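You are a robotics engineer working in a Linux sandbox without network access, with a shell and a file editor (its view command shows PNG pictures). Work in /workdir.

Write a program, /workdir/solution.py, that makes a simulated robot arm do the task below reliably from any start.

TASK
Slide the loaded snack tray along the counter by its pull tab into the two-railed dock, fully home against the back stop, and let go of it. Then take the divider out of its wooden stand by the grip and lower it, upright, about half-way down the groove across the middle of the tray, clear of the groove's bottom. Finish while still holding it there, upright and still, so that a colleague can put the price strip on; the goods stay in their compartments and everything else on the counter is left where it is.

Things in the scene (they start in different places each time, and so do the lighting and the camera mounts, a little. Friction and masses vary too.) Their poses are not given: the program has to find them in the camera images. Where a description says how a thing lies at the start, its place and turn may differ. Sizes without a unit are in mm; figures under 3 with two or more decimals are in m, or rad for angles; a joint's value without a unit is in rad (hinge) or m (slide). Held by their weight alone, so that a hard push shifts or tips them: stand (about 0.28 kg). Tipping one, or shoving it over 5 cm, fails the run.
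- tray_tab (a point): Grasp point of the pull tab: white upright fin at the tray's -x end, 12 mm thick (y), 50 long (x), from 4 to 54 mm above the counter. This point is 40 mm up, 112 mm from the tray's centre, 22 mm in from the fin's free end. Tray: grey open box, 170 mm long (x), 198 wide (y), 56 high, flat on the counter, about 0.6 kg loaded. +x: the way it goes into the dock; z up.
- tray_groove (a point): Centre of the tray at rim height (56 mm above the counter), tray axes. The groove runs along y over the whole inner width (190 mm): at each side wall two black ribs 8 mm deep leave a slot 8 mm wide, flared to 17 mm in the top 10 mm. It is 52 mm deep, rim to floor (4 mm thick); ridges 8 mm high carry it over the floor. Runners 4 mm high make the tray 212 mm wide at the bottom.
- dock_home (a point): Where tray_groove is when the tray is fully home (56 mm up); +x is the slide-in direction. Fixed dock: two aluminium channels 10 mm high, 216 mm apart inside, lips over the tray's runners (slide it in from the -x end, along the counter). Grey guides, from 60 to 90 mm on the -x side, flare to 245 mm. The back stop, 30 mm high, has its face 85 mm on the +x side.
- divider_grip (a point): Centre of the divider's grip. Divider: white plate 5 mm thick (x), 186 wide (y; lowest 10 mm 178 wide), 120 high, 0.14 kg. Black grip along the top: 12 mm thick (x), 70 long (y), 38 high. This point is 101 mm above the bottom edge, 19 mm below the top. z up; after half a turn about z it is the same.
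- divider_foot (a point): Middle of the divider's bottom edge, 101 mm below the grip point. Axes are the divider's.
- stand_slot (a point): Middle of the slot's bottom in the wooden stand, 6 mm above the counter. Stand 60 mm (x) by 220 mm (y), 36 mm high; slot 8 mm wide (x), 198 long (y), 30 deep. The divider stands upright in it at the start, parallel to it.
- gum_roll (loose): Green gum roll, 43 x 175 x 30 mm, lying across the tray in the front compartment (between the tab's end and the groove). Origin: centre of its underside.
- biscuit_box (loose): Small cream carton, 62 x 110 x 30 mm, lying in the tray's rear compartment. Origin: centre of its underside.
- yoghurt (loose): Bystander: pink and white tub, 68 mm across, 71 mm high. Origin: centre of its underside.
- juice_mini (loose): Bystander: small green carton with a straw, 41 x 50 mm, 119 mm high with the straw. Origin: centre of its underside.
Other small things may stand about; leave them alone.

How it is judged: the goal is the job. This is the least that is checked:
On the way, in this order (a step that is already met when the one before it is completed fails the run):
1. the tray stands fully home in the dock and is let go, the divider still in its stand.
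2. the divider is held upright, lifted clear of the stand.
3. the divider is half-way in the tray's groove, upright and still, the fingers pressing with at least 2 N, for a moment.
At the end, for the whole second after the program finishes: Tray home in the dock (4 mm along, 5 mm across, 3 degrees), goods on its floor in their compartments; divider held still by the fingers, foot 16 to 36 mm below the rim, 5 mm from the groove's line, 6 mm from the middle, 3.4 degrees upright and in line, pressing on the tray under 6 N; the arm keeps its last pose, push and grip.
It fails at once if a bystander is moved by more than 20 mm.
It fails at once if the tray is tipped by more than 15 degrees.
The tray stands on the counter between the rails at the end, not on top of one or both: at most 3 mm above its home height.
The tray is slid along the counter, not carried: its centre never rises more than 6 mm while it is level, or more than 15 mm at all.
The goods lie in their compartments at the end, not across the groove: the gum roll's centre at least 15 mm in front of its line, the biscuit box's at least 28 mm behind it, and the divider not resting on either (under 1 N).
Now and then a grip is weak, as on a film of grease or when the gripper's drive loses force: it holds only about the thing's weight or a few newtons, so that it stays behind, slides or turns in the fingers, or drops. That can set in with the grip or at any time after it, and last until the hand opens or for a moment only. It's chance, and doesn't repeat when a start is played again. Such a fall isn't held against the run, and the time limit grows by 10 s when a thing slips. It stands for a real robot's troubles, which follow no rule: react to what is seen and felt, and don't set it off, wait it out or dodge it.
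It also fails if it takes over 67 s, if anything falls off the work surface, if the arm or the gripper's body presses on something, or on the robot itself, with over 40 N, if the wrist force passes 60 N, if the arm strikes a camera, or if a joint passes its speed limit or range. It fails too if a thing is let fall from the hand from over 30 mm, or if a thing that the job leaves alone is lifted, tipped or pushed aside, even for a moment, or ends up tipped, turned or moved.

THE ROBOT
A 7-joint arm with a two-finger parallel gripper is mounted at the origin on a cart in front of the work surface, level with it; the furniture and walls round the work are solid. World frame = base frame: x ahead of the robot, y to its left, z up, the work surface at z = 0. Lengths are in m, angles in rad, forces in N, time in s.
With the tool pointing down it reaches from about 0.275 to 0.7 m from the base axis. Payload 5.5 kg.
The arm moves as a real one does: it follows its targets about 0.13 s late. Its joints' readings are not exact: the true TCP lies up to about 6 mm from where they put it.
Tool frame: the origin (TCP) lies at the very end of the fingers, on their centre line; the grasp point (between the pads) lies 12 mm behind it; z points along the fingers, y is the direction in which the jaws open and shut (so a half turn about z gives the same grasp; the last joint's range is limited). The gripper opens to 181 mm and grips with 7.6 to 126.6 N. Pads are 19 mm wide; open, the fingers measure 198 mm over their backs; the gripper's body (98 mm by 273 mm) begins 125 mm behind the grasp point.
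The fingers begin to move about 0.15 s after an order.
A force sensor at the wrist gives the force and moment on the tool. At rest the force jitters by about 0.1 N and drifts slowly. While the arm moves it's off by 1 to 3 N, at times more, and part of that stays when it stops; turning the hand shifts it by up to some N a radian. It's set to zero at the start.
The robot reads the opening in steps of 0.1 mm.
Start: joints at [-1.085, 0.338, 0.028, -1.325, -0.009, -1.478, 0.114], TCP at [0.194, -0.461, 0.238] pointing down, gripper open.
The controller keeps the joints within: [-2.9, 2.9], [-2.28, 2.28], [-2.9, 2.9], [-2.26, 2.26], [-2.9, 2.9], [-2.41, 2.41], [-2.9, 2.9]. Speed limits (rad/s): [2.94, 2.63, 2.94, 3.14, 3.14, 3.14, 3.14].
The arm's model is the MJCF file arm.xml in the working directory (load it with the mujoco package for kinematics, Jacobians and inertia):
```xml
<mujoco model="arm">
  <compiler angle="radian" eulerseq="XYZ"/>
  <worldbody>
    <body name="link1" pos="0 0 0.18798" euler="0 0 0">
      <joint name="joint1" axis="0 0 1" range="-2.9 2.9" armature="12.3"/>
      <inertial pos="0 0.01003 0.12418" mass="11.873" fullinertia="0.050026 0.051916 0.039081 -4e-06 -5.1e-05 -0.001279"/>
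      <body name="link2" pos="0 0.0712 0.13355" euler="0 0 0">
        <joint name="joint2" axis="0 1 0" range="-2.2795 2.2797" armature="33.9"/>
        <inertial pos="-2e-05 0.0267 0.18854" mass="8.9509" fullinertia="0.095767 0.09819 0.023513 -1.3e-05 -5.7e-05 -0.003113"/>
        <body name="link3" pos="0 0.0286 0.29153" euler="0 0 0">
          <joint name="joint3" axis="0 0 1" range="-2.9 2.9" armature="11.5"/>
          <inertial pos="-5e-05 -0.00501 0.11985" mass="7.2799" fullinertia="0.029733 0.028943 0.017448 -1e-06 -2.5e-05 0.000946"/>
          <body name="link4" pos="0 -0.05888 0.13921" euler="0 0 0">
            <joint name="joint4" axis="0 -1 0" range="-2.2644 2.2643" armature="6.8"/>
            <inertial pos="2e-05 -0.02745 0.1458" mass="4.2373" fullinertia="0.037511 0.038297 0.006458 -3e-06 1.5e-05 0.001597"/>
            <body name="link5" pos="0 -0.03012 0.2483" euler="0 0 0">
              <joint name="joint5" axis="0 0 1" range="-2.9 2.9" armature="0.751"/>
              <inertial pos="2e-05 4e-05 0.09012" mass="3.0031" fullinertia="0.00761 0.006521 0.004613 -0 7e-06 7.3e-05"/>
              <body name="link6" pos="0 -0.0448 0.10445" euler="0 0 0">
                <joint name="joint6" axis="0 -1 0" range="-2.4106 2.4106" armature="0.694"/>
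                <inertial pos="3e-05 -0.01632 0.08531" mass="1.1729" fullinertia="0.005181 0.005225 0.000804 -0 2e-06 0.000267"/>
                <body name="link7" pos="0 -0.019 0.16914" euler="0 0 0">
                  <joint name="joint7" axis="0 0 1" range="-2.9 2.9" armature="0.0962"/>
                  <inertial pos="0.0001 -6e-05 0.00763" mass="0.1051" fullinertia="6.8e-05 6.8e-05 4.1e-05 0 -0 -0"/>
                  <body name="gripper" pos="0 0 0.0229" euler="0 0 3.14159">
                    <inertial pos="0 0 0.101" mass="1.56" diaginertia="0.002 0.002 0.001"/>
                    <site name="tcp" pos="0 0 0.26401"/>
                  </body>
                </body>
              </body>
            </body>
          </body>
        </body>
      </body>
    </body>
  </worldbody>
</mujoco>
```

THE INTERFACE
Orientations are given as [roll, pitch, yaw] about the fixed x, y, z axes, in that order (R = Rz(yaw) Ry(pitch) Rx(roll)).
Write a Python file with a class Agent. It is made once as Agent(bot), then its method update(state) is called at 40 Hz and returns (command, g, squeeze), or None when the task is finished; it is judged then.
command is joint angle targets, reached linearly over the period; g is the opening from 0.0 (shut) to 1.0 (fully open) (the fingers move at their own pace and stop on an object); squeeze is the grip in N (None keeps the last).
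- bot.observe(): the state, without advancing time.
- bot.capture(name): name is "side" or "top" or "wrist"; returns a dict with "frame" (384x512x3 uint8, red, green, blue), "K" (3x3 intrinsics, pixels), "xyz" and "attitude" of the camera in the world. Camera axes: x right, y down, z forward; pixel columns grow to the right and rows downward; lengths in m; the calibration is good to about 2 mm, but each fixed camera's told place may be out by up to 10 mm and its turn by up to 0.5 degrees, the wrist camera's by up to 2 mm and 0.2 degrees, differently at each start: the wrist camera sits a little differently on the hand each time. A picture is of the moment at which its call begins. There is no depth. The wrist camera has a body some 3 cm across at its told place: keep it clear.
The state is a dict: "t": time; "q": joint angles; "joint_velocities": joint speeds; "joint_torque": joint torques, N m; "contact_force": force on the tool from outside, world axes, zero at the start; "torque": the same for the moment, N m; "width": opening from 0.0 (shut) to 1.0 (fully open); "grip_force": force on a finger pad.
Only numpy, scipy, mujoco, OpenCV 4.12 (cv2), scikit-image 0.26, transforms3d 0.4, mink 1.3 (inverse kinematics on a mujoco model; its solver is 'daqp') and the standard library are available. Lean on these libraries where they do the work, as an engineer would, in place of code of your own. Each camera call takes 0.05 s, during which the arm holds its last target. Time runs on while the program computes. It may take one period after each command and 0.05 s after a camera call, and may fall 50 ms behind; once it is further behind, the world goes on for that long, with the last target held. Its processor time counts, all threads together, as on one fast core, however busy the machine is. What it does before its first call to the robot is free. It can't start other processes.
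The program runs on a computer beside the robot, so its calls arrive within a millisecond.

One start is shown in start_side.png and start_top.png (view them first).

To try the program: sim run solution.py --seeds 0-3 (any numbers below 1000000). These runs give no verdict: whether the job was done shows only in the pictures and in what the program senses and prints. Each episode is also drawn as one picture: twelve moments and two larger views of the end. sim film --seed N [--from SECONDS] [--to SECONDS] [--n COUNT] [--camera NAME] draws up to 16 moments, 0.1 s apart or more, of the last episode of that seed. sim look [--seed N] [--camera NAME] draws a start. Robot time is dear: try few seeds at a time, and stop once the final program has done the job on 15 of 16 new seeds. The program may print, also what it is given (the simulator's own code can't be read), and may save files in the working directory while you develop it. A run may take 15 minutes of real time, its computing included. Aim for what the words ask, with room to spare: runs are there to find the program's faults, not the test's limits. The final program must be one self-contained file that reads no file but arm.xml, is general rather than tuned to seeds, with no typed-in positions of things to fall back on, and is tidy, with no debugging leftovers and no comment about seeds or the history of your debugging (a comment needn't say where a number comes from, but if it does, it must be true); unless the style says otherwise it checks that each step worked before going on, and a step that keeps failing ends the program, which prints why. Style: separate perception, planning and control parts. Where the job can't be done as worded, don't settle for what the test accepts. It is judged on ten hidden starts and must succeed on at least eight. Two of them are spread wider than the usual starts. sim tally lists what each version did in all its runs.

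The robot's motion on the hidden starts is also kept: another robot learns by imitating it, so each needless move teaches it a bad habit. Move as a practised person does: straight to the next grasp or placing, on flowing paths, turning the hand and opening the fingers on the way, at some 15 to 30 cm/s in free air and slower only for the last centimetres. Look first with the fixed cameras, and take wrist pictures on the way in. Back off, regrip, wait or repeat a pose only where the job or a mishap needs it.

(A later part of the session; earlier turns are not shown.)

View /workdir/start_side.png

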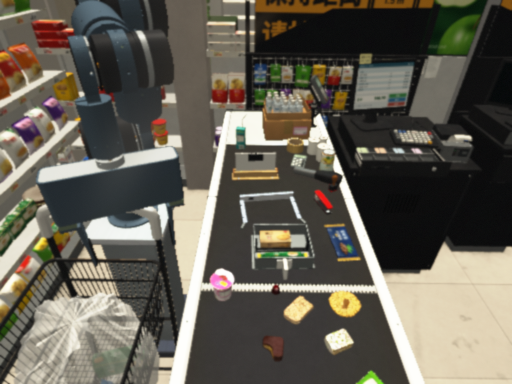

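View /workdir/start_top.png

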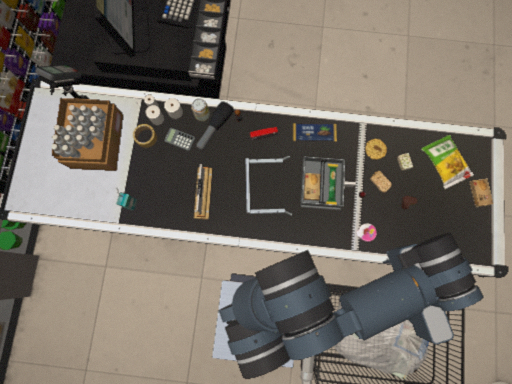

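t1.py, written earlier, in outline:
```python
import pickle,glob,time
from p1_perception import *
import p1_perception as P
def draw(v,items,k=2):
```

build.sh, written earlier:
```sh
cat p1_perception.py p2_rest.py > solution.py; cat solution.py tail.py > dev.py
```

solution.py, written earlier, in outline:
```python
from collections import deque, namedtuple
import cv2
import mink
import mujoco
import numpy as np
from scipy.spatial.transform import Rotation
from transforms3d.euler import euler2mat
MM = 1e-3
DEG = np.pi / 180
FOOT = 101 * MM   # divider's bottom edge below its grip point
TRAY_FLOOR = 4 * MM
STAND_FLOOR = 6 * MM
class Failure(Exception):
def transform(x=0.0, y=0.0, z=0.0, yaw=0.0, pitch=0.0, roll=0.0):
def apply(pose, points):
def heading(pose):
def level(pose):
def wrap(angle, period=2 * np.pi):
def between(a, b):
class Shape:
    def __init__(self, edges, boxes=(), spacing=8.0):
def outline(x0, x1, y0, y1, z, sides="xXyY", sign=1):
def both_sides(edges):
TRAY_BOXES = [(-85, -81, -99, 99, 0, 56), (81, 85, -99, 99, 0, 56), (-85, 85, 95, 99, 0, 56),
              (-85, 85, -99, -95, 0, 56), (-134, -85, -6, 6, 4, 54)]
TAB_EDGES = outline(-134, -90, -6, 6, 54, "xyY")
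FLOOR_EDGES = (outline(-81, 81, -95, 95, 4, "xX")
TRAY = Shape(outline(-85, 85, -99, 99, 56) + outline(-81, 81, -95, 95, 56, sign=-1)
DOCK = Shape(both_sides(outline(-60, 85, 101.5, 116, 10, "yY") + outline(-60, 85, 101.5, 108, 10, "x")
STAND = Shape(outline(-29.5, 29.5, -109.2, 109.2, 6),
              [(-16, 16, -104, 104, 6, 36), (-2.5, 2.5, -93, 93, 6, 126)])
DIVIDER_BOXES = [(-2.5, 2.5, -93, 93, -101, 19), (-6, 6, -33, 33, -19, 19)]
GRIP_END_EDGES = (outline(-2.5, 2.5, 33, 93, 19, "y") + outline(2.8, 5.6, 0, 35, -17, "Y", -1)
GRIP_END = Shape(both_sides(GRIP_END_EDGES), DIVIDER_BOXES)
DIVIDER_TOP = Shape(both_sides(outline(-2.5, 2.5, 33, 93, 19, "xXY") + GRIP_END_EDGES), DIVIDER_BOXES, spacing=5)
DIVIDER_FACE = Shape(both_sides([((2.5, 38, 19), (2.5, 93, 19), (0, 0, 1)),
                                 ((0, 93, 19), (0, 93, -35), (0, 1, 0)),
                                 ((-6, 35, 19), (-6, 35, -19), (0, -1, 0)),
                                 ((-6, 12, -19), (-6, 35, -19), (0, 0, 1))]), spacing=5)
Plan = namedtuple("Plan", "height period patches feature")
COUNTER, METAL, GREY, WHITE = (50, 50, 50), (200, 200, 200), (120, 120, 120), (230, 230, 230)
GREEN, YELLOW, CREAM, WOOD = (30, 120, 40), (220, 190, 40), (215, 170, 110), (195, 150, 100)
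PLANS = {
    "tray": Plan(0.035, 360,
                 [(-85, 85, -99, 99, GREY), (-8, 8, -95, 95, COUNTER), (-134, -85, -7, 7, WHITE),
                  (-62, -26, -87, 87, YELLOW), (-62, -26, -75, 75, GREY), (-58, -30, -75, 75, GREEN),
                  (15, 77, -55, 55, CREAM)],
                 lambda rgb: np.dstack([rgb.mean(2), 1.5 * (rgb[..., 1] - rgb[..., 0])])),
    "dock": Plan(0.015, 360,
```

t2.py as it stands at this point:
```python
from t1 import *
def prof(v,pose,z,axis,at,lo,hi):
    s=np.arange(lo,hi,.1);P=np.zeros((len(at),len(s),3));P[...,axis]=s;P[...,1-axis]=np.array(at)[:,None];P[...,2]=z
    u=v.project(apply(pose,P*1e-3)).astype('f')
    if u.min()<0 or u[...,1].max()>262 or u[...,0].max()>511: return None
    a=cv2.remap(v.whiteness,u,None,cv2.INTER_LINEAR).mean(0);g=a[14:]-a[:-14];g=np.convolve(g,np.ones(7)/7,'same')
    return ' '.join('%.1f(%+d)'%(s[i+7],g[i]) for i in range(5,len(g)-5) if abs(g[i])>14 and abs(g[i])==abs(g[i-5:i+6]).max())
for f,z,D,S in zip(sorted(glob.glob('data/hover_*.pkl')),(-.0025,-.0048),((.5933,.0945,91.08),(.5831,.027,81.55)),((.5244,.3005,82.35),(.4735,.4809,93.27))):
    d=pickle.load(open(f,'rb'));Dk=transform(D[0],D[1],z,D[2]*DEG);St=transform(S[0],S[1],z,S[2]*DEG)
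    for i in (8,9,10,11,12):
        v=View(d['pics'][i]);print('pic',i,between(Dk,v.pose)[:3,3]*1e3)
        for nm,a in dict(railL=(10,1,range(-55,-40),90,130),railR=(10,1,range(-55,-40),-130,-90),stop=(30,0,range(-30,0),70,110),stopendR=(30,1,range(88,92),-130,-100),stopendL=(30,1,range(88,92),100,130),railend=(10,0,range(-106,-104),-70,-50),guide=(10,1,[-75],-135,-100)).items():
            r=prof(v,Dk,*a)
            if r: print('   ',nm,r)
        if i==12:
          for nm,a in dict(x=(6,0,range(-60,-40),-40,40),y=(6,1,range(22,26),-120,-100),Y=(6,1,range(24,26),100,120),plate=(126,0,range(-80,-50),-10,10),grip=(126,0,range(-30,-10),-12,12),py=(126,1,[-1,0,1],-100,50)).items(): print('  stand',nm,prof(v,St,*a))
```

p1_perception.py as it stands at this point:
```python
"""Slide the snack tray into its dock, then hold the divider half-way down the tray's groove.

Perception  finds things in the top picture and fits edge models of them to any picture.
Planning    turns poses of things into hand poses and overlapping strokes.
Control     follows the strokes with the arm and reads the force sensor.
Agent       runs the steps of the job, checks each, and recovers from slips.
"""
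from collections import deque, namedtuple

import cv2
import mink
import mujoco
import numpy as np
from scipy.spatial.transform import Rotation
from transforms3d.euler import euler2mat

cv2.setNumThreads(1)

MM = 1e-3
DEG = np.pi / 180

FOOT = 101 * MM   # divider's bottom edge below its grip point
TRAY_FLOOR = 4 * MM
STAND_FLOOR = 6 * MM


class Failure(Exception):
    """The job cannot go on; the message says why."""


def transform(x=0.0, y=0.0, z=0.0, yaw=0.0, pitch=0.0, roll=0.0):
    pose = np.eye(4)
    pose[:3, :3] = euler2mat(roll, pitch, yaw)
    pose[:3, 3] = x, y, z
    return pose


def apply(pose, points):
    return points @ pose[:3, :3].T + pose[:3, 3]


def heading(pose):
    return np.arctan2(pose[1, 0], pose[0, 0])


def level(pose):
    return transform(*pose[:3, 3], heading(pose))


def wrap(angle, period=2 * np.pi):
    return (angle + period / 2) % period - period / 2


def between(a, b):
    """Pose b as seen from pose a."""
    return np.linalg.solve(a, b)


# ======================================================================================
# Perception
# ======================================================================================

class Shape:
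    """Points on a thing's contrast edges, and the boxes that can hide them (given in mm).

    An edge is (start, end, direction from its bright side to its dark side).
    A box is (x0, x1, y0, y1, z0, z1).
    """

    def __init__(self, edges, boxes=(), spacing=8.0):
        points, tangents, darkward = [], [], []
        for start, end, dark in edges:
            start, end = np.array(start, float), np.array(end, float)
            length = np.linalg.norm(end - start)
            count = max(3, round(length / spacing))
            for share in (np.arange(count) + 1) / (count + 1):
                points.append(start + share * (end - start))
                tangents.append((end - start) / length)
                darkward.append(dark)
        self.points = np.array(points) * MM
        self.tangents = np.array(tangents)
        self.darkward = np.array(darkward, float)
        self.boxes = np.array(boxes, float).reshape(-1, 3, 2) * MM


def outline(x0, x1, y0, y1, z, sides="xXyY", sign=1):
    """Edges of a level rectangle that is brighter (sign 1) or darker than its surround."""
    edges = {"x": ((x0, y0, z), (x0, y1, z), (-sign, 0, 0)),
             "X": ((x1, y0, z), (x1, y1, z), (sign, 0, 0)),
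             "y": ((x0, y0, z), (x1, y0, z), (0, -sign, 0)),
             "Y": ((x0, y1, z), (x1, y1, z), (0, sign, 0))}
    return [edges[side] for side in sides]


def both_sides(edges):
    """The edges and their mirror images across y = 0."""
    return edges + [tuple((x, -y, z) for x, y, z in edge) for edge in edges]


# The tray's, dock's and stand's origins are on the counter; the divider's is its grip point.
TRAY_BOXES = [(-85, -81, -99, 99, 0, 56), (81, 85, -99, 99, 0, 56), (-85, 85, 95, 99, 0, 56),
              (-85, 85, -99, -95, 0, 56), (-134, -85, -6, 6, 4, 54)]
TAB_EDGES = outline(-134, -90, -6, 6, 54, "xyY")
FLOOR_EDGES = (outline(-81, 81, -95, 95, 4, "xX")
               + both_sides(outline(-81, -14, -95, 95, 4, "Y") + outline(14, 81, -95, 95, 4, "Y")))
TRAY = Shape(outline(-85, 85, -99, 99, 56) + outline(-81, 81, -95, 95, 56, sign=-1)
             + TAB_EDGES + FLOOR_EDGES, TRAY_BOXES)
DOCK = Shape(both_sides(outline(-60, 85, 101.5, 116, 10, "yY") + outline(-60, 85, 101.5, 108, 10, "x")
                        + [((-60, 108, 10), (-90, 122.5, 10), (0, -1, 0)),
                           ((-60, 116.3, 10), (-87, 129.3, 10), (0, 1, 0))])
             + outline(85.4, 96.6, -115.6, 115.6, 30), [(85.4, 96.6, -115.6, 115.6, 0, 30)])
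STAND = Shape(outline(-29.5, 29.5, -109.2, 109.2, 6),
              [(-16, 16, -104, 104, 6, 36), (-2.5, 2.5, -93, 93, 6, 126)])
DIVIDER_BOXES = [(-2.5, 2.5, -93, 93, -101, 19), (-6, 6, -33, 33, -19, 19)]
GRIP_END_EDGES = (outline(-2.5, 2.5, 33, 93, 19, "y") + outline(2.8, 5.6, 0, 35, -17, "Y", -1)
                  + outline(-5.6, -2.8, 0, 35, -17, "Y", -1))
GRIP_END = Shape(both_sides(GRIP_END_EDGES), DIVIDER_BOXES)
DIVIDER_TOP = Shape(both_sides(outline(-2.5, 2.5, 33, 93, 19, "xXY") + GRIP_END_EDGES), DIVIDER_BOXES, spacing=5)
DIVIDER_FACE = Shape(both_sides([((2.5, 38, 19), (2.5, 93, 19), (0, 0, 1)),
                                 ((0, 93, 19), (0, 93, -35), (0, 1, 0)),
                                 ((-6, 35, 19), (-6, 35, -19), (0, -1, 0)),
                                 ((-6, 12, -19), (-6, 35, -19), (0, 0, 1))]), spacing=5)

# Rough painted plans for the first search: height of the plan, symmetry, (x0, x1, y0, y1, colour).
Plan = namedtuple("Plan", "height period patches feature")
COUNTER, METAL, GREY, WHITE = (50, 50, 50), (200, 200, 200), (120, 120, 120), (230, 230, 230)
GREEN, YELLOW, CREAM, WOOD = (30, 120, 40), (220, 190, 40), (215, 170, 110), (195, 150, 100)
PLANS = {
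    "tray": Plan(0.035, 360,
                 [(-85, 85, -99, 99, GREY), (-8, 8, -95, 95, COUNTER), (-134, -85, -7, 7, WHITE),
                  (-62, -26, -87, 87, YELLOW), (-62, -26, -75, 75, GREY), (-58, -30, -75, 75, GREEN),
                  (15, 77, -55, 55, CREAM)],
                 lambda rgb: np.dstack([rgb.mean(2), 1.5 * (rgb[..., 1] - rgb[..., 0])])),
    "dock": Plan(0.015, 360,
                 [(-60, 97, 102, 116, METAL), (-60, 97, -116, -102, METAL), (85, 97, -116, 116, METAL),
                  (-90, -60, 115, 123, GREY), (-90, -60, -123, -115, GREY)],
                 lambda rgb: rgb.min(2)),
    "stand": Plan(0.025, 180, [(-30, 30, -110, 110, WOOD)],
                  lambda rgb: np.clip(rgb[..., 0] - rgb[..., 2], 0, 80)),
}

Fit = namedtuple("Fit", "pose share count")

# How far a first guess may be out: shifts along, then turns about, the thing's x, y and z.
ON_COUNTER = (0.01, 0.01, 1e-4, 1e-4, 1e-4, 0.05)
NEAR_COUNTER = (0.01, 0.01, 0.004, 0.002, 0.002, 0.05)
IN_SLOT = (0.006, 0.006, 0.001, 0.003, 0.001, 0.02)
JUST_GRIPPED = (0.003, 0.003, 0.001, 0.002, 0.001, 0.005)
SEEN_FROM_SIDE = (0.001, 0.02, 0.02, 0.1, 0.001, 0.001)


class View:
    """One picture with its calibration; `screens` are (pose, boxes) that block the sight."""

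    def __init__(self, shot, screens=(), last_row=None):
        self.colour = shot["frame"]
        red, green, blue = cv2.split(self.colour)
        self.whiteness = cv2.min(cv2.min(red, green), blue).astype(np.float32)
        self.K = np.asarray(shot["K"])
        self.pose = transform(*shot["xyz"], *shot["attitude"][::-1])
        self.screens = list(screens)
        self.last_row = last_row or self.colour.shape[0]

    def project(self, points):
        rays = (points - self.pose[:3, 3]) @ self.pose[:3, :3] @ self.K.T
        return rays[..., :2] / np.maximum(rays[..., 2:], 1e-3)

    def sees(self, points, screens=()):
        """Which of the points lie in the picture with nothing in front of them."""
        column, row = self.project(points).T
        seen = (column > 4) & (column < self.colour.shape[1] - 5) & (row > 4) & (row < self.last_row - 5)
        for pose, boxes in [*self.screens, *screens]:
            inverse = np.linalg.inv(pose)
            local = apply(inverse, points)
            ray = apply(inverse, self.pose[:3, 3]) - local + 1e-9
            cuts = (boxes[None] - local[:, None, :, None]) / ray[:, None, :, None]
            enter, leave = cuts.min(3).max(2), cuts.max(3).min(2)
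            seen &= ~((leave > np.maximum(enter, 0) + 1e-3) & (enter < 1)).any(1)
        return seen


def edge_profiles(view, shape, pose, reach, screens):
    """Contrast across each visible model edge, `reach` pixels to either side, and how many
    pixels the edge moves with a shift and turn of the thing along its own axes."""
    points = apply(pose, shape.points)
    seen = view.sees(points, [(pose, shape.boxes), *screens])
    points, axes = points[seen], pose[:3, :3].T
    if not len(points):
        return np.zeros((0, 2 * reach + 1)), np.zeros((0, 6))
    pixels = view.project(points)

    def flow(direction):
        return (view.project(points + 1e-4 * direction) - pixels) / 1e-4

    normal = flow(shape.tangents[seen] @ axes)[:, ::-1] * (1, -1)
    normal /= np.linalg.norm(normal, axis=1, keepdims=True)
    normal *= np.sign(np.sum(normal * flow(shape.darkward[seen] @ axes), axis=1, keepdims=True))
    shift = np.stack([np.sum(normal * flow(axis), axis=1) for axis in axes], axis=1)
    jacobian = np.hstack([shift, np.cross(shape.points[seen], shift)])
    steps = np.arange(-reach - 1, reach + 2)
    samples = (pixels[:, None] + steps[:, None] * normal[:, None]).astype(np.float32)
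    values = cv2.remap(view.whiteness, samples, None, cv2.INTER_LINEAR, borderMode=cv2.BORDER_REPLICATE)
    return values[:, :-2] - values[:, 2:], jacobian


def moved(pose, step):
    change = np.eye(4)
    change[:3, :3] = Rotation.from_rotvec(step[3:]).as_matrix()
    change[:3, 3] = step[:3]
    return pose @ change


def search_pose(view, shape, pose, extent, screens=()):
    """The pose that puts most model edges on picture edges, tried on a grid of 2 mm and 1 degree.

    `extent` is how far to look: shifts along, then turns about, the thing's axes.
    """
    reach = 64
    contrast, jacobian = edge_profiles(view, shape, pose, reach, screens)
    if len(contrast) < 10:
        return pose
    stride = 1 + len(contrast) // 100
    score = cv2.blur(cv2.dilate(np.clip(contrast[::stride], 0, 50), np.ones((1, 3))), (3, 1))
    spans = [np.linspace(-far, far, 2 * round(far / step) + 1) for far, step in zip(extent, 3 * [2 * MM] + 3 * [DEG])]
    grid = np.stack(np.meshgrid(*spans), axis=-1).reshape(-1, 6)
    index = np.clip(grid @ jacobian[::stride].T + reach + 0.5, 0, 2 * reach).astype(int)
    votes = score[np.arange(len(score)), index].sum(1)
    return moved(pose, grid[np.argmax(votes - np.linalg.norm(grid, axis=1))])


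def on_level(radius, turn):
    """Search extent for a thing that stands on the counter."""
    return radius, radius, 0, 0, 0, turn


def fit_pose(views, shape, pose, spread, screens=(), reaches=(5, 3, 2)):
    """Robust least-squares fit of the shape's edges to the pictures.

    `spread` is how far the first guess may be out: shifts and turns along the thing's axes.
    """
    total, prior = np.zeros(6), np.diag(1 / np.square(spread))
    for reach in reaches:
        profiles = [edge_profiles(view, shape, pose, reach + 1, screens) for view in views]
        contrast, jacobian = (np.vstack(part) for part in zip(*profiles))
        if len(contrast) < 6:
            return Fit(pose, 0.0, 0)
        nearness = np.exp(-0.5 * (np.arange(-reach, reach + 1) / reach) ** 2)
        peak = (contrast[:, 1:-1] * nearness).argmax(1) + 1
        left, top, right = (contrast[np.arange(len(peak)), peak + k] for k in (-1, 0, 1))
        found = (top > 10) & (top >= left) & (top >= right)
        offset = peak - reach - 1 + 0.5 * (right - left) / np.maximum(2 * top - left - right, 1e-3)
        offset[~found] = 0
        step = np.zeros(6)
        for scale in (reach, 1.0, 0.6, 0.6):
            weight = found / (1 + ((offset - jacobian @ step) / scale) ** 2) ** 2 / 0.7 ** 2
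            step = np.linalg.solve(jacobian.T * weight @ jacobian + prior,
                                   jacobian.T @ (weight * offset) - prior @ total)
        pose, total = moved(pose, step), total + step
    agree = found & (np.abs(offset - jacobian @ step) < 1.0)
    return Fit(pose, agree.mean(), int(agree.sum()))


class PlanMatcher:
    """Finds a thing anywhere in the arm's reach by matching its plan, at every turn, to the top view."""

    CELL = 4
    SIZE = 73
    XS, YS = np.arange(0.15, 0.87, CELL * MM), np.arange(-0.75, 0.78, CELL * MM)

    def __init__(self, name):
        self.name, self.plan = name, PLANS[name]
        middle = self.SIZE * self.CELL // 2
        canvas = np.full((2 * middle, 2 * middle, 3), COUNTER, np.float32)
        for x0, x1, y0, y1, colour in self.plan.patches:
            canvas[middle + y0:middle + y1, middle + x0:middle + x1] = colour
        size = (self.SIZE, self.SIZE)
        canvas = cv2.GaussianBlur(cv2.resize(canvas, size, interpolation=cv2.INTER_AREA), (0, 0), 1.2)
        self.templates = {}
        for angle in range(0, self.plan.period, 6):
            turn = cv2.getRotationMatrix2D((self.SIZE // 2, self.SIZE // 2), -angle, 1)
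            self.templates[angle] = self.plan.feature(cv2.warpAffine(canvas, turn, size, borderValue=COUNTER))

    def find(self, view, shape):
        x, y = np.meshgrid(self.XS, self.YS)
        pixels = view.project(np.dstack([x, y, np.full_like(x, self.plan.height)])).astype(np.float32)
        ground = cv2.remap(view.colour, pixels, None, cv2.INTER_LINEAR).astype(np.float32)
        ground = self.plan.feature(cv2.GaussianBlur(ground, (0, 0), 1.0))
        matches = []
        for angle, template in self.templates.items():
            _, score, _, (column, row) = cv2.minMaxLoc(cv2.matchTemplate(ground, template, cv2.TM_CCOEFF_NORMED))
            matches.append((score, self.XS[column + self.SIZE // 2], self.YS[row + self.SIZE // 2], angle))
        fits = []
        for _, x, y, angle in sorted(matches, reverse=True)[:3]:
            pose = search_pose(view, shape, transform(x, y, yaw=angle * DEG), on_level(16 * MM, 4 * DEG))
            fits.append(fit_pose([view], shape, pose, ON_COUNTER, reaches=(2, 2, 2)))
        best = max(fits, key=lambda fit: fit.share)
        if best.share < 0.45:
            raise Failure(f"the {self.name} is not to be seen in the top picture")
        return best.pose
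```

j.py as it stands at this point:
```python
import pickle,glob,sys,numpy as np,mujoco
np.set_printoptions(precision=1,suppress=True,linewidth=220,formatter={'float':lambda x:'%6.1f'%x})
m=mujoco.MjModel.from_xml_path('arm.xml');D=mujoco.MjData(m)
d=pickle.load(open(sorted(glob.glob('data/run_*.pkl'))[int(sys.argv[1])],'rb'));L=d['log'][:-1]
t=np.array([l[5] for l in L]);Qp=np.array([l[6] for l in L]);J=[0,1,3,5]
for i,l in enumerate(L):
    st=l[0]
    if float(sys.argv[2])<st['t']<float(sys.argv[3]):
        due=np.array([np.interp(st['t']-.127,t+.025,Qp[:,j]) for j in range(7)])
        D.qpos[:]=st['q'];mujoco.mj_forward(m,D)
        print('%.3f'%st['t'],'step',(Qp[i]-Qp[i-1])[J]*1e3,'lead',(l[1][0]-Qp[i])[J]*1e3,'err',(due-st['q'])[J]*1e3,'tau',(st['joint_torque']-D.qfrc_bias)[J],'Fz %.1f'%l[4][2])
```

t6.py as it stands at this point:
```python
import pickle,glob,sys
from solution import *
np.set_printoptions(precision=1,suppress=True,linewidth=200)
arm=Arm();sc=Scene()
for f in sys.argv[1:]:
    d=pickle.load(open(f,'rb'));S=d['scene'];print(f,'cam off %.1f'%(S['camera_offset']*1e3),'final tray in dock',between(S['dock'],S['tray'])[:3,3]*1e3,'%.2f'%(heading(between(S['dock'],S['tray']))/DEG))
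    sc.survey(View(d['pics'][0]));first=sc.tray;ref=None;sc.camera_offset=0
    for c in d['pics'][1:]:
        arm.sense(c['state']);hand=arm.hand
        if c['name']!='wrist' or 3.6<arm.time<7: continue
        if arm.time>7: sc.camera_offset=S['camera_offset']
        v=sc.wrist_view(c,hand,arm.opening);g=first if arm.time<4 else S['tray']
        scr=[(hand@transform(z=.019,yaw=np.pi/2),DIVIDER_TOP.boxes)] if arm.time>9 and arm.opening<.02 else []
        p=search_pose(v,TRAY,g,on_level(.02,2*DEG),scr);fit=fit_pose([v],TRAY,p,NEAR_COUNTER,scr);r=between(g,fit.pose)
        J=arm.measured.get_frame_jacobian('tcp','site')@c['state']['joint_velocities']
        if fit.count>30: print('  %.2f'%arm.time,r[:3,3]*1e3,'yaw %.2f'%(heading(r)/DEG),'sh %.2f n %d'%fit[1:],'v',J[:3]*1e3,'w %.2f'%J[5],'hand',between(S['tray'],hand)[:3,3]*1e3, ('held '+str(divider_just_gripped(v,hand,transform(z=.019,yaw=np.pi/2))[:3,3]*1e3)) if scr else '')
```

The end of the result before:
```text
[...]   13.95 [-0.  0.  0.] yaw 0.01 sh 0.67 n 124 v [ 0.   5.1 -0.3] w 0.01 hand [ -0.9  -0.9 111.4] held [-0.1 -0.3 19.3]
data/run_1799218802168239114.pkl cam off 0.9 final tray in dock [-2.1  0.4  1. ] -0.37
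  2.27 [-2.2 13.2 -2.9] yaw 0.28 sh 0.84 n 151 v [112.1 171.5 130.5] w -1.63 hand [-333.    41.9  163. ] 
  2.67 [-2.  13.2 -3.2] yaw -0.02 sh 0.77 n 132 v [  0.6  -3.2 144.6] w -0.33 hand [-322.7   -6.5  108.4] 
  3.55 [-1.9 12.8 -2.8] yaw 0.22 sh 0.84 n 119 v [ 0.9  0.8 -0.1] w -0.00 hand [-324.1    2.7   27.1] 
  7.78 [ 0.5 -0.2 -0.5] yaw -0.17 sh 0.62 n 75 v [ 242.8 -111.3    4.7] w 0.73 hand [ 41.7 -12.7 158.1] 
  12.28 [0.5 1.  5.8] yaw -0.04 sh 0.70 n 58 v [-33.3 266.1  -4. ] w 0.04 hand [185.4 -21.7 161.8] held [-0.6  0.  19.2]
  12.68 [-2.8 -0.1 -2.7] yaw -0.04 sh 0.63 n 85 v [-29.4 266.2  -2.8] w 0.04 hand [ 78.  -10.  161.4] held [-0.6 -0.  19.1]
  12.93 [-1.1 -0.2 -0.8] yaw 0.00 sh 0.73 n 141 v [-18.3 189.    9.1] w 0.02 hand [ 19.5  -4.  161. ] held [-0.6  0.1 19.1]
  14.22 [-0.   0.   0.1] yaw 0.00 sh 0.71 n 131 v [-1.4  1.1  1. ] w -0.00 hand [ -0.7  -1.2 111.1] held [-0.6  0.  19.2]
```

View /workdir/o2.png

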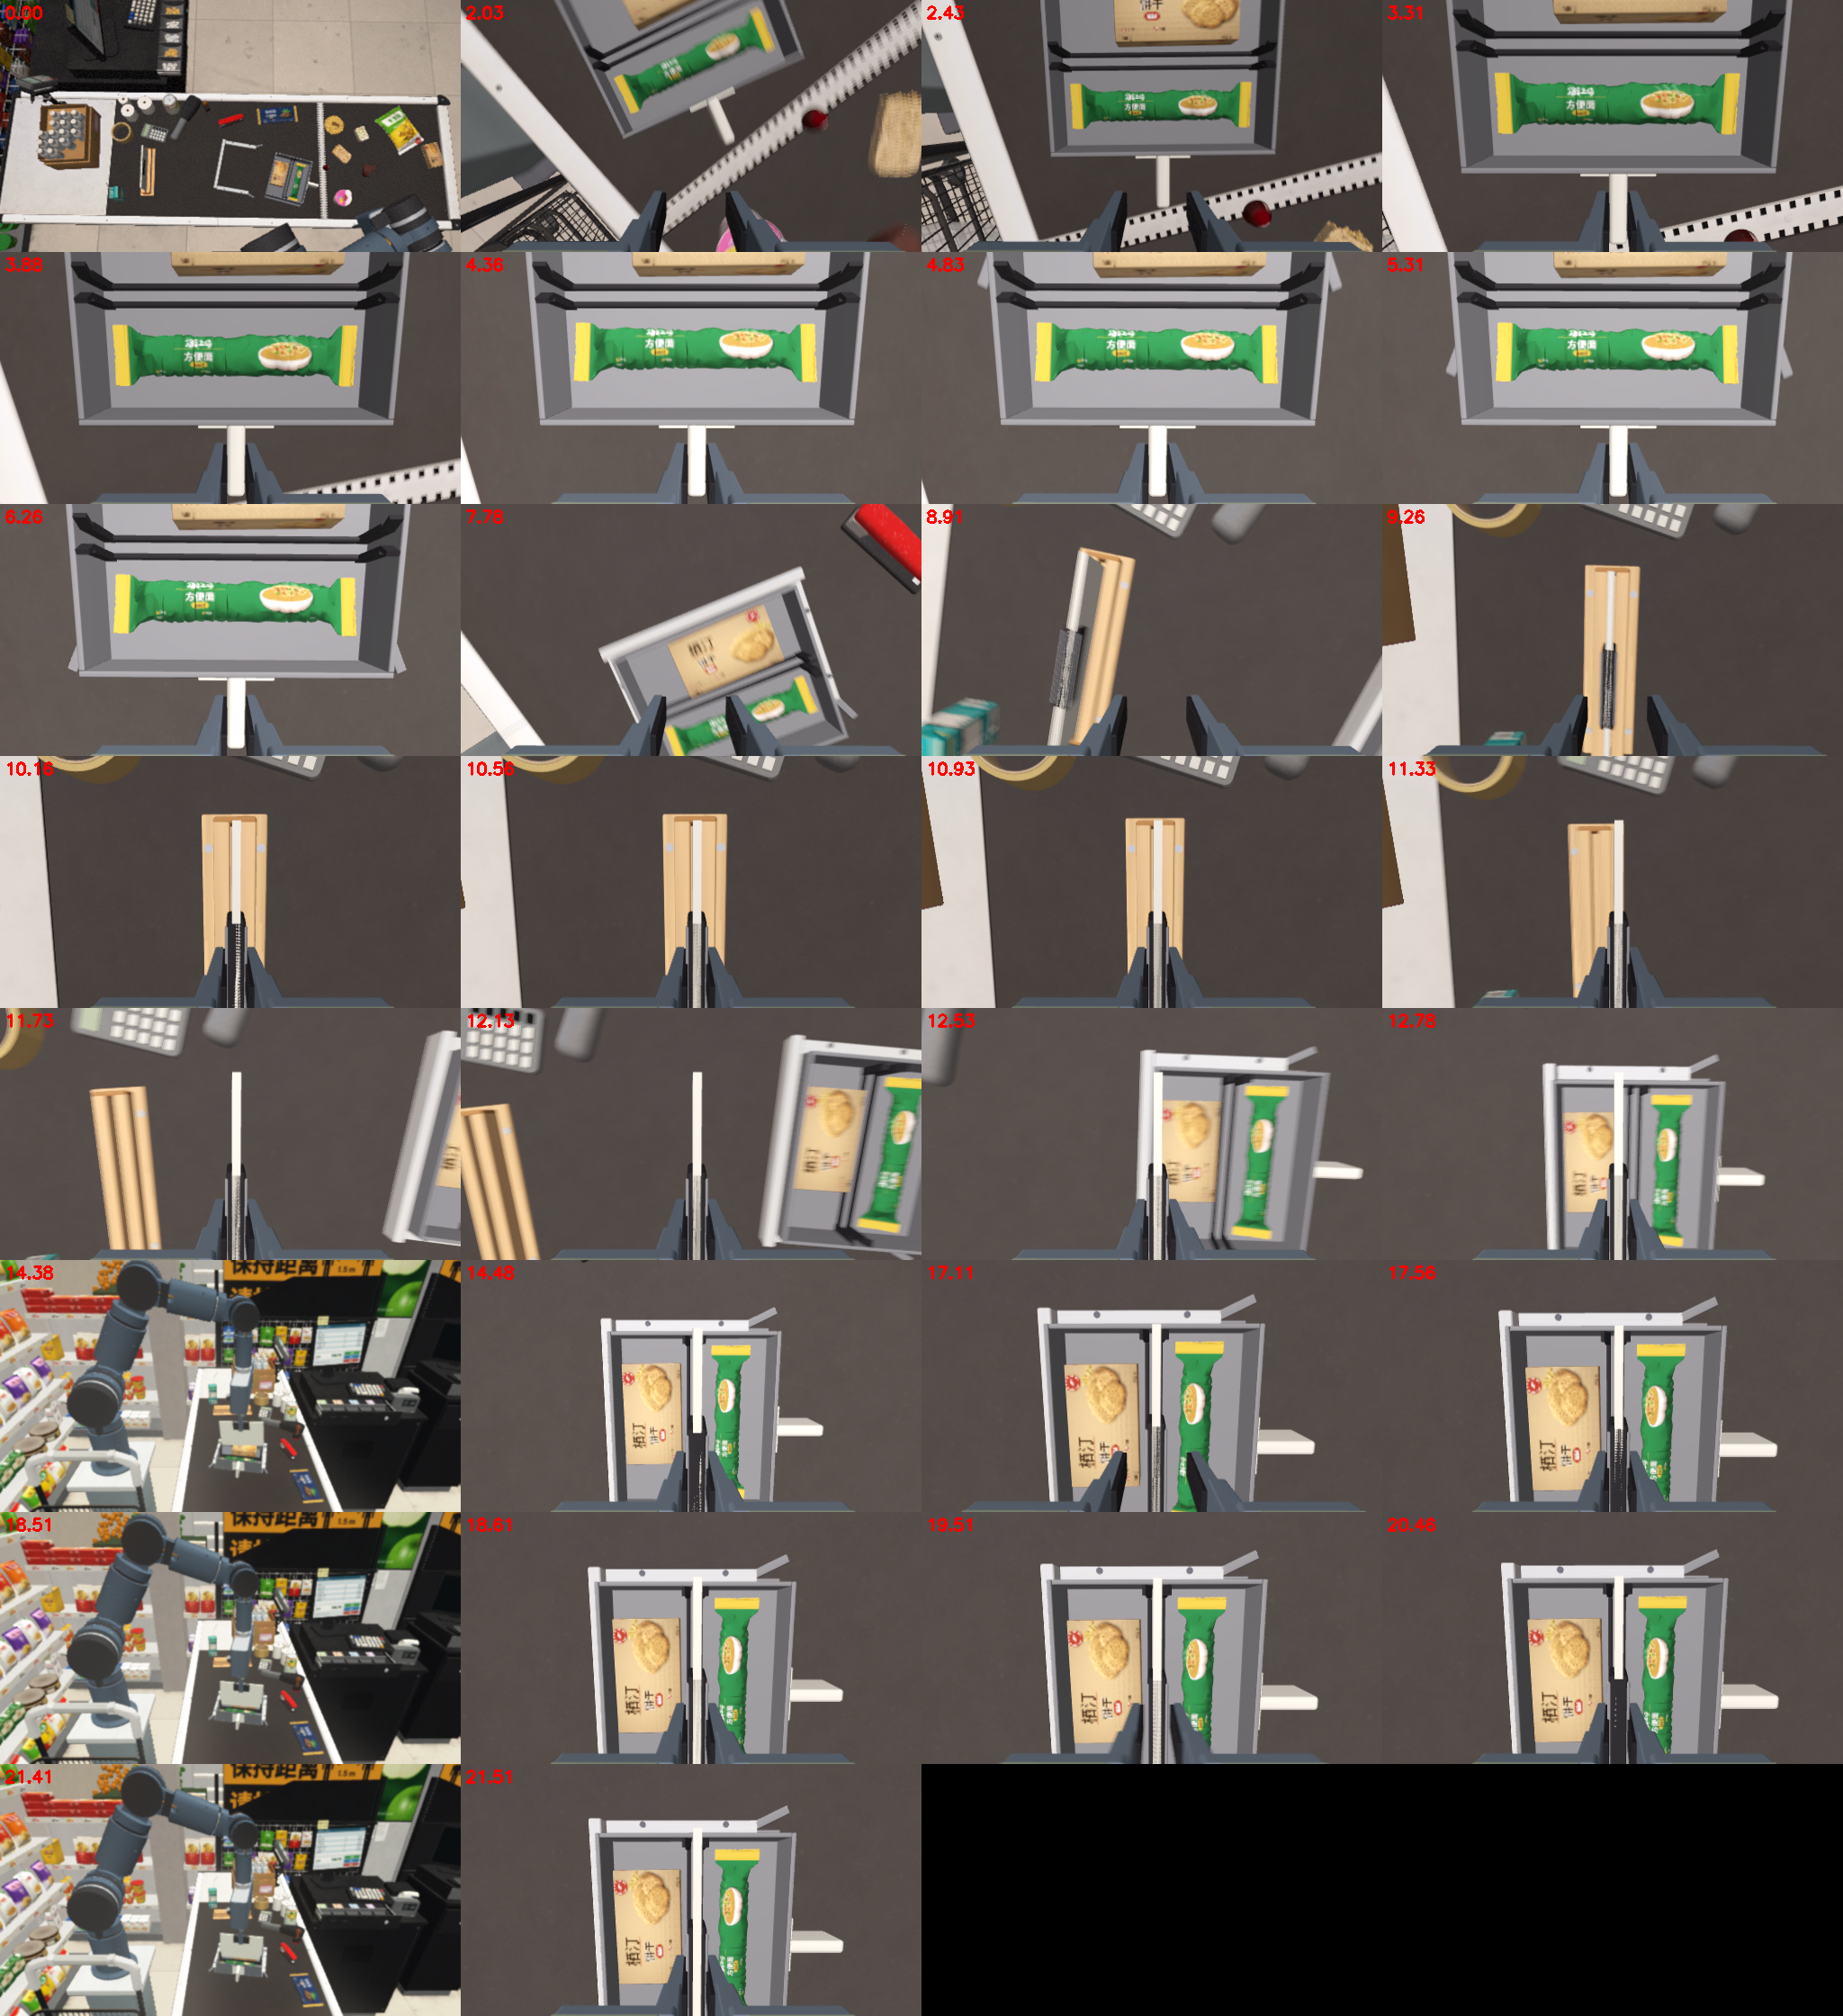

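```bash
cd /workdir; cat > t7.py <<'E'
from t1 import *
src=open('t2.py').read().split('for f,z')[0];exec(src)
d=pickle.load(open(sorted(glob.glob('data/hover_*.pkl'))[0],'rb'))
for i in (5,6,15):
    v=View(d['pics'][i],last_row=260);T=fit_pose([v],TRAY,transform(.6006,-.1368,-.003,86.35*DEG),NEAR_COUNTER).pose
    print(i,between(T,v.pose)[:3,3]*1e3)
    for z in (4,12): print('  ridge z',z,prof(v,T,z,0,range(-80,-65),-20,20))
    for z in (4,12): print('  rib x z',z,prof(v,T,z,0,[-88.5,-88],-20,20))
    for x in (8,9,10,11): print('  rib y, x',x,prof(v,T,4,1,[x],-105,-75))
cv2.imwrite('o.png',np.hstack([cv2.resize(d['pics'][15]['frame'][70:130,230:290],None,fx=12,fy=12,interpolation=cv2.INTER_CUBIC),cv2.resize(d['pics'][6]['frame'][130:190,120:180],None,fx=12,fy=12,interpolation=cv2.INTER_CUBIC)]))
E
python t7.py
```

View /workdir/o.png

```text
5 [-43.43   1.89 326.53]
  ridge z 4 -7.8(-118) -6.1(+18) -3.1(+116) 4.3(-124) 6.0(+29) 9.1(+115)
  ridge z 12 -8.6(-121) -7.0(+18) -4.1(+118) 3.1(-124) 4.8(+28) 7.8(+118)
  rib x z 4 -8.7(-141) -6.7(+29) -3.2(+117) 4.2(-124) 5.9(+23) 7.9(-16) 9.7(+126)
  rib x z 12 -9.6(-128) -3.5(+133) 3.2(-129) 9.6(+135)
  rib y, x 8 -102.6(-28) -88.4(+32)
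  rib y, x 9 -87.6(+56) -78.4(-18)
  rib y, x 10 -88.6(+90)
  rib y, x 11 -90.6(+80)
6 [ 39.7   10.   325.41]
  ridge z 4 -9.0(-93) -5.9(-27) -4.2(+126) 3.2(-94) 6.2(-21) 7.8(+124)
  ridge z 12 -7.8(-94) -4.8(-27) -3.1(+126) 4.2(-95) 7.0(-19) 8.6(+123)
  rib x z 4 -9.6(-100) -7.3(+17) -5.8(-30) -4.2(+124) 3.6(-100) 6.7(-27) 8.8(+122)
  rib x z 12 -9.4(-122) -3.1(+151) 3.8(-116) 9.5(+134)
  rib y, x 8 -97.8(-20) -87.1(+88) -77.9(+15)
  rib y, x 9 -95.1(+61) -90.5(-24) -86.8(+58)
  rib y, x 10 -95.3(+81)
  rib y, x 11 -95.2(+81)
15 [  6.06 -71.82 435.76]
  ridge z 4 -8.3(-91) -3.9(+85) 3.9(-89) 8.1(+84)
  ridge z 12 -8.0(-92) -3.7(+86) 3.9(-90) 8.0(+85)
  rib x z 4 -14.0(-27) -9.7(-85) -4.3(+107) 3.9(-109) 9.0(+85)
  rib x z 12 -13.6(-40) -9.5(-76) -4.0(+106) 3.8(-116) 9.0(+76) 12.2(+29)
  rib y, x 8 -102.8(-32) -101.3(+22) -98.3(-104) -86.9(+50) -81.4(-16)
  rib y, x 9 -102.7(-29) -101.2(+20) -98.3(-112) -88.7(+58)
  rib y, x 10 -102.6(-27) -101.1(+18) -98.3(-116) -89.0(+89)
  rib y, x 11 -102.6(-29) -101.1(+19) -98.2(-116) -89.1(+95)
```

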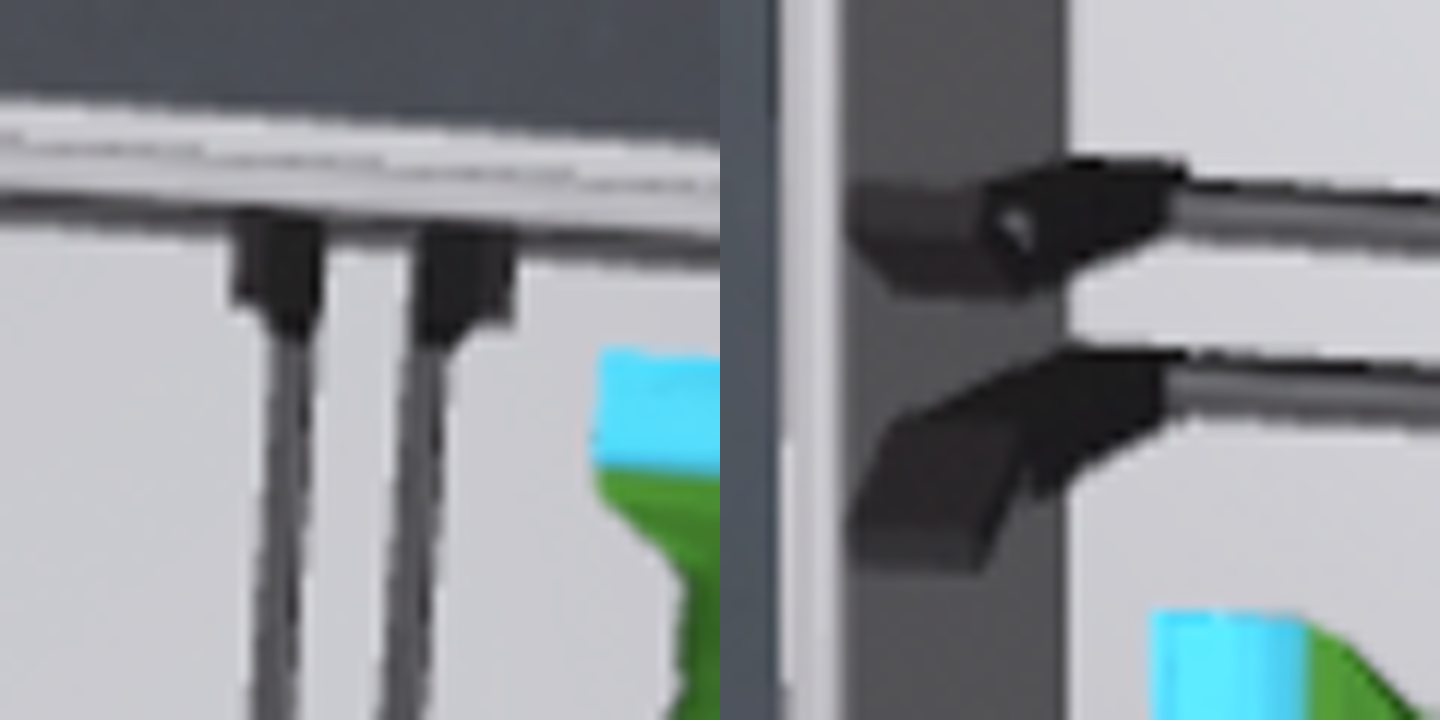

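```bash
cd /workdir; python - <<'E'
s=open('p1_perception.py').read()
a=s.index('TAB_EDGES =');b=s.index('DOCK = Shape')
s=s[:a]+'''TRAY_EDGES = (outline(-81, 81, -95, 95, 56, sign=-1) + outline(-134, -90, -6, 6, 54, "xyY")
              + outline(-81, 81, -95, 95, 4, "xX")
              + both_sides(outline(-81, -14, -95, 95, 4, "Y") + outline(14, 81, -95, 95, 4, "Y")))
GROOVE_EDGES = (outline(4, 8, -84, 84, 8, "xX", -1) + outline(-8, -4, -84, 84, 8, "xX", -1)
                + both_sides(outline(8.5, 12, 87, 95, 54, "y", -1) + outline(-12, -8.5, 87, 95, 54, "y", -1)))
TRAY = Shape(TRAY_EDGES + outline(-85, 85, -99, 99, 56), TRAY_BOXES)
# In the dock, bright rails and the back stop lie behind the rim's outer edge on three sides.
DOCKED_TRAY = Shape(TRAY_EDGES + GROOVE_EDGES + outline(-85, 85, -99, 99, 56, "x"), TRAY_BOXES)
'''+s[b:]
open('p1_perception.py','w').write(s)
E
sh build.sh; cat > t6.py <<'E'
import pickle,glob,sys
from solution import *
np.set_printoptions(precision=1,suppress=True,linewidth=200)
arm=Arm();sc=Scene();rng=np.random.default_rng(0)
for f in sorted(glob.glob('data/run_*.pkl'))[int(sys.argv[1]):]:
    d=pickle.load(open(f,'rb'));S=d['scene'];print(f);sc.camera_offset=S['camera_offset'];n=0
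    for c in d['pics'][1:]:
        arm.sense(c['state']);hand=arm.hand
        if c['name']!='wrist' or arm.time<7 or abs(between(S['tray'],hand)[0,3])>.12: continue
        n+=1
        if n>5: break
        v=sc.wrist_view(c,hand,arm.opening);g=S['tray'];o=[]
        scr=[(hand@transform(z=.019,yaw=np.pi/2),DIVIDER_TOP.boxes)] if arm.opening<.02 else []
        for k in range(6):
            p=search_pose(v,DOCKED_TRAY,g@transform(*rng.uniform(-.004,.004,2),rng.uniform(-.003,.003),rng.uniform(-.01,.01)),on_level(.006,DEG),scr);fit=fit_pose([v],DOCKED_TRAY,p,NEAR_COUNTER,scr);r=between(g,fit.pose);o.append(np.r_[r[:3,3]*1e3,heading(r)/DEG])
        J=arm.measured.get_frame_jacobian('tcp','site')@c['state']['joint_velocities']
        print('  %.2f'%arm.time,np.median(o,0),'ptp',np.ptp(o,0),'sh %.2f n %d'%fit[1:],'v %.0f'%(np.linalg.norm(J[:3])*1e3))
E
python t6.py 3
```

```text
data/run_1799218566458738860.pkl
  7.78 [-1.8 -0.7 -0.5  0.1] ptp [0.4 0.1 0.9 0. ] sh 0.57 n 91 v 271
  11.46 [-1.2 -0.5 -2.3 -0. ] ptp [0.  0.  0.2 0. ] sh 0.77 n 165 v 267
  11.81 [-0.2 -0.2  0.1 -0.1] ptp [0. 0. 0. 0.] sh 0.93 n 167 v 108
  13.01 [-0.  -0.1  0.2 -0. ] ptp [0. 0. 0. 0.] sh 0.88 n 159 v 1
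  13.11 [-0.  -0.1  0.2 -0. ] ptp [0. 0. 0. 0.] sh 0.88 n 159 v 0
data/run_1799218566551139538.pkl
  7.75 [ 0.2  0.3 -0.1  0.1] ptp [0.1 0.  0.2 0. ] sh 0.69 n 123 v 269
  12.38 [-0.4  0.1  0.6 -0.1] ptp [0.1 0.  0.3 0. ] sh 0.80 n 206 v 266
  12.62 [-0.4 -0.1  0.4 -0.1] ptp [0.  0.  0.1 0. ] sh 0.91 n 182 v 178
  13.93 [-0.   0.   0.1  0. ] ptp [0.  0.  0.1 0. ] sh 0.85 n 154 v 2
data/run_1799218566579736901.pkl
  7.90 [-0.2 -0.1  0.2  0. ] ptp [0.7 0.2 1.1 0.1] sh 0.70 n 134 v 269
  11.03 [-0.2 -0.   0.1 -0. ] ptp [0.1 0.1 0.3 0. ] sh 0.86 n 223 v 264
  11.28 [-0.2 -0.1  0.3 -0. ] ptp [0. 0. 0. 0.] sh 0.94 n 189 v 181
  12.57 [-0.  0.  0. -0.] ptp [0. 0. 0. 0.] sh 0.90 n 160 v 0
data/run_1799218566625027228.pkl
  7.70 [-1.3 -0.3 -0.3  0.1] ptp [0.  0.  0.1 0. ] sh 0.71 n 123 v 267
  12.60 [-0.4 -0.2 -0.2 -0. ] ptp [0.2 0.1 0.6 0.1] sh 0.78 n 204 v 268
  12.85 [-0.3 -0.1  0.2 -0. ] ptp [0. 0. 0. 0.] sh 0.95 n 195 v 177
  14.15 [-0.  0.  0. -0.] ptp [0. 0. 0. 0.] sh 0.89 n 161 v 2
data/run_1799218802133432942.pkl
  7.86 [-1.  -0.8 -0.4  0.1] ptp [2.  0.3 2.2 0.1] sh 0.54 n 86 v 271
  11.68 [-0.5 -0.6 -2.3  0. ] ptp [0.1 0.  0.3 0. ] sh 0.78 n 167 v 268
  11.93 [ 0.5 -0.4  0.2 -0. ] ptp [0. 0. 0. 0.] sh 0.95 n 189 v 168
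  13.23 [ 0.7 -0.2  0.   0. ] ptp [0.  0.  0.1 0. ] sh 0.90 n 162 v 2
  13.53 [ 0.8 -0.3 -0.  -0. ] ptp [0.  0.  0.1 0. ] sh 0.76 n 174 v 3
data/run_1799218802137476088.pkl
  8.05 [-0.8 -0.4  0.3 -0.3] ptp [0.1 0.  0.2 0. ] sh 0.72 n 126 v 267
  12.40 [-2.1 -0.1 -1.   0. ] ptp [0.  0.  0.1 0. ] sh 0.78 n 194 v 267
  12.65 [-1.2 -0.1 -0.3 -0. ] ptp [0.  0.  0.1 0. ] sh 0.94 n 201 v 184
  13.95 [-0.1  0.   0.2 -0. ] ptp [0. 0. 0. 0.] sh 0.86 n 155 v 5
data/run_1799218802168239114.pkl
  7.78 [ 0.7 -0.1  0.2 -0.2] ptp [0.  0.  0.1 0. ] sh 0.70 n 93 v 267
  12.68 [-2.3 -0.1 -1.6  0.1] ptp [0.1 0.  0.6 0.1] sh 0.81 n 153 v 268
  12.93 [-1.2 -0.2 -0.8 -0. ] ptp [0.  0.  0.1 0. ] sh 0.93 n 190 v 190
  14.22 [-0.   0.   0.1  0. ] ptp [0. 0. 0. 0.] sh 0.90 n 155 v 2
data/run_1799218802181090113.pkl
  7.96 [-2.  -1.   0.1  0. ] ptp [0.1 0.  0.2 0. ] sh 0.62 n 105 v 271
  11.41 [-1.5 -0.5 -1.8 -0.1] ptp [0.2 0.1 0.6 0. ] sh 0.82 n 164 v 269
  11.66 [-0.4 -0.1  0.2  0. ] ptp [0.  0.  0.2 0. ] sh 0.86 n 181 v 175
  12.96 [-0.  0.  0. -0.] ptp [0.  0.  0.1 0. ] sh 0.80 n 144 v 3
data/run_1799218817116800609.pkl
  7.89 [-1.8 -0.8 -0.4  0.1] ptp [0.5 0.1 0.4 0.1] sh 0.73 n 154 v 270
  11.17 [-0.3 -0.1  0.5  0. ] ptp [0.2 0.1 0.5 0.1] sh 0.75 n 193 v 263
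  11.42 [-0.2 -0.1  0.3 -0. ] ptp [0. 0. 0. 0.] sh 0.95 n 207 v 182
  12.72 [-0. -0.  0. -0.] ptp [0. 0. 0. 0.] sh 0.84 n 152 v 2
data/run_1799218820572319208.pkl
  7.78 [ 0.2  2.5  0.3 -0.5] ptp [0.  0.  0.1 0. ] sh 0.71 n 113 v 271
  12.53 [-2.5  3.1  3.6  0. ] ptp [0.2 0.1 1.1 0. ] sh 0.63 n 132 v 266
  12.78 [-1.9  3.1  4.3 -0. ] ptp [0.8 0.2 3.8 0.1] sh 0.62 n 131 v 190
  14.48 [-0.4 -0.2  0.3 -0.1] ptp [0.  0.  0.1 0. ] sh 0.89 n 168 v 4
  17.11 [ 0.  -0.2  0.6 -0. ] ptp [0.2 0.1 0.6 0.2] sh 0.60 n 127 v 26
```

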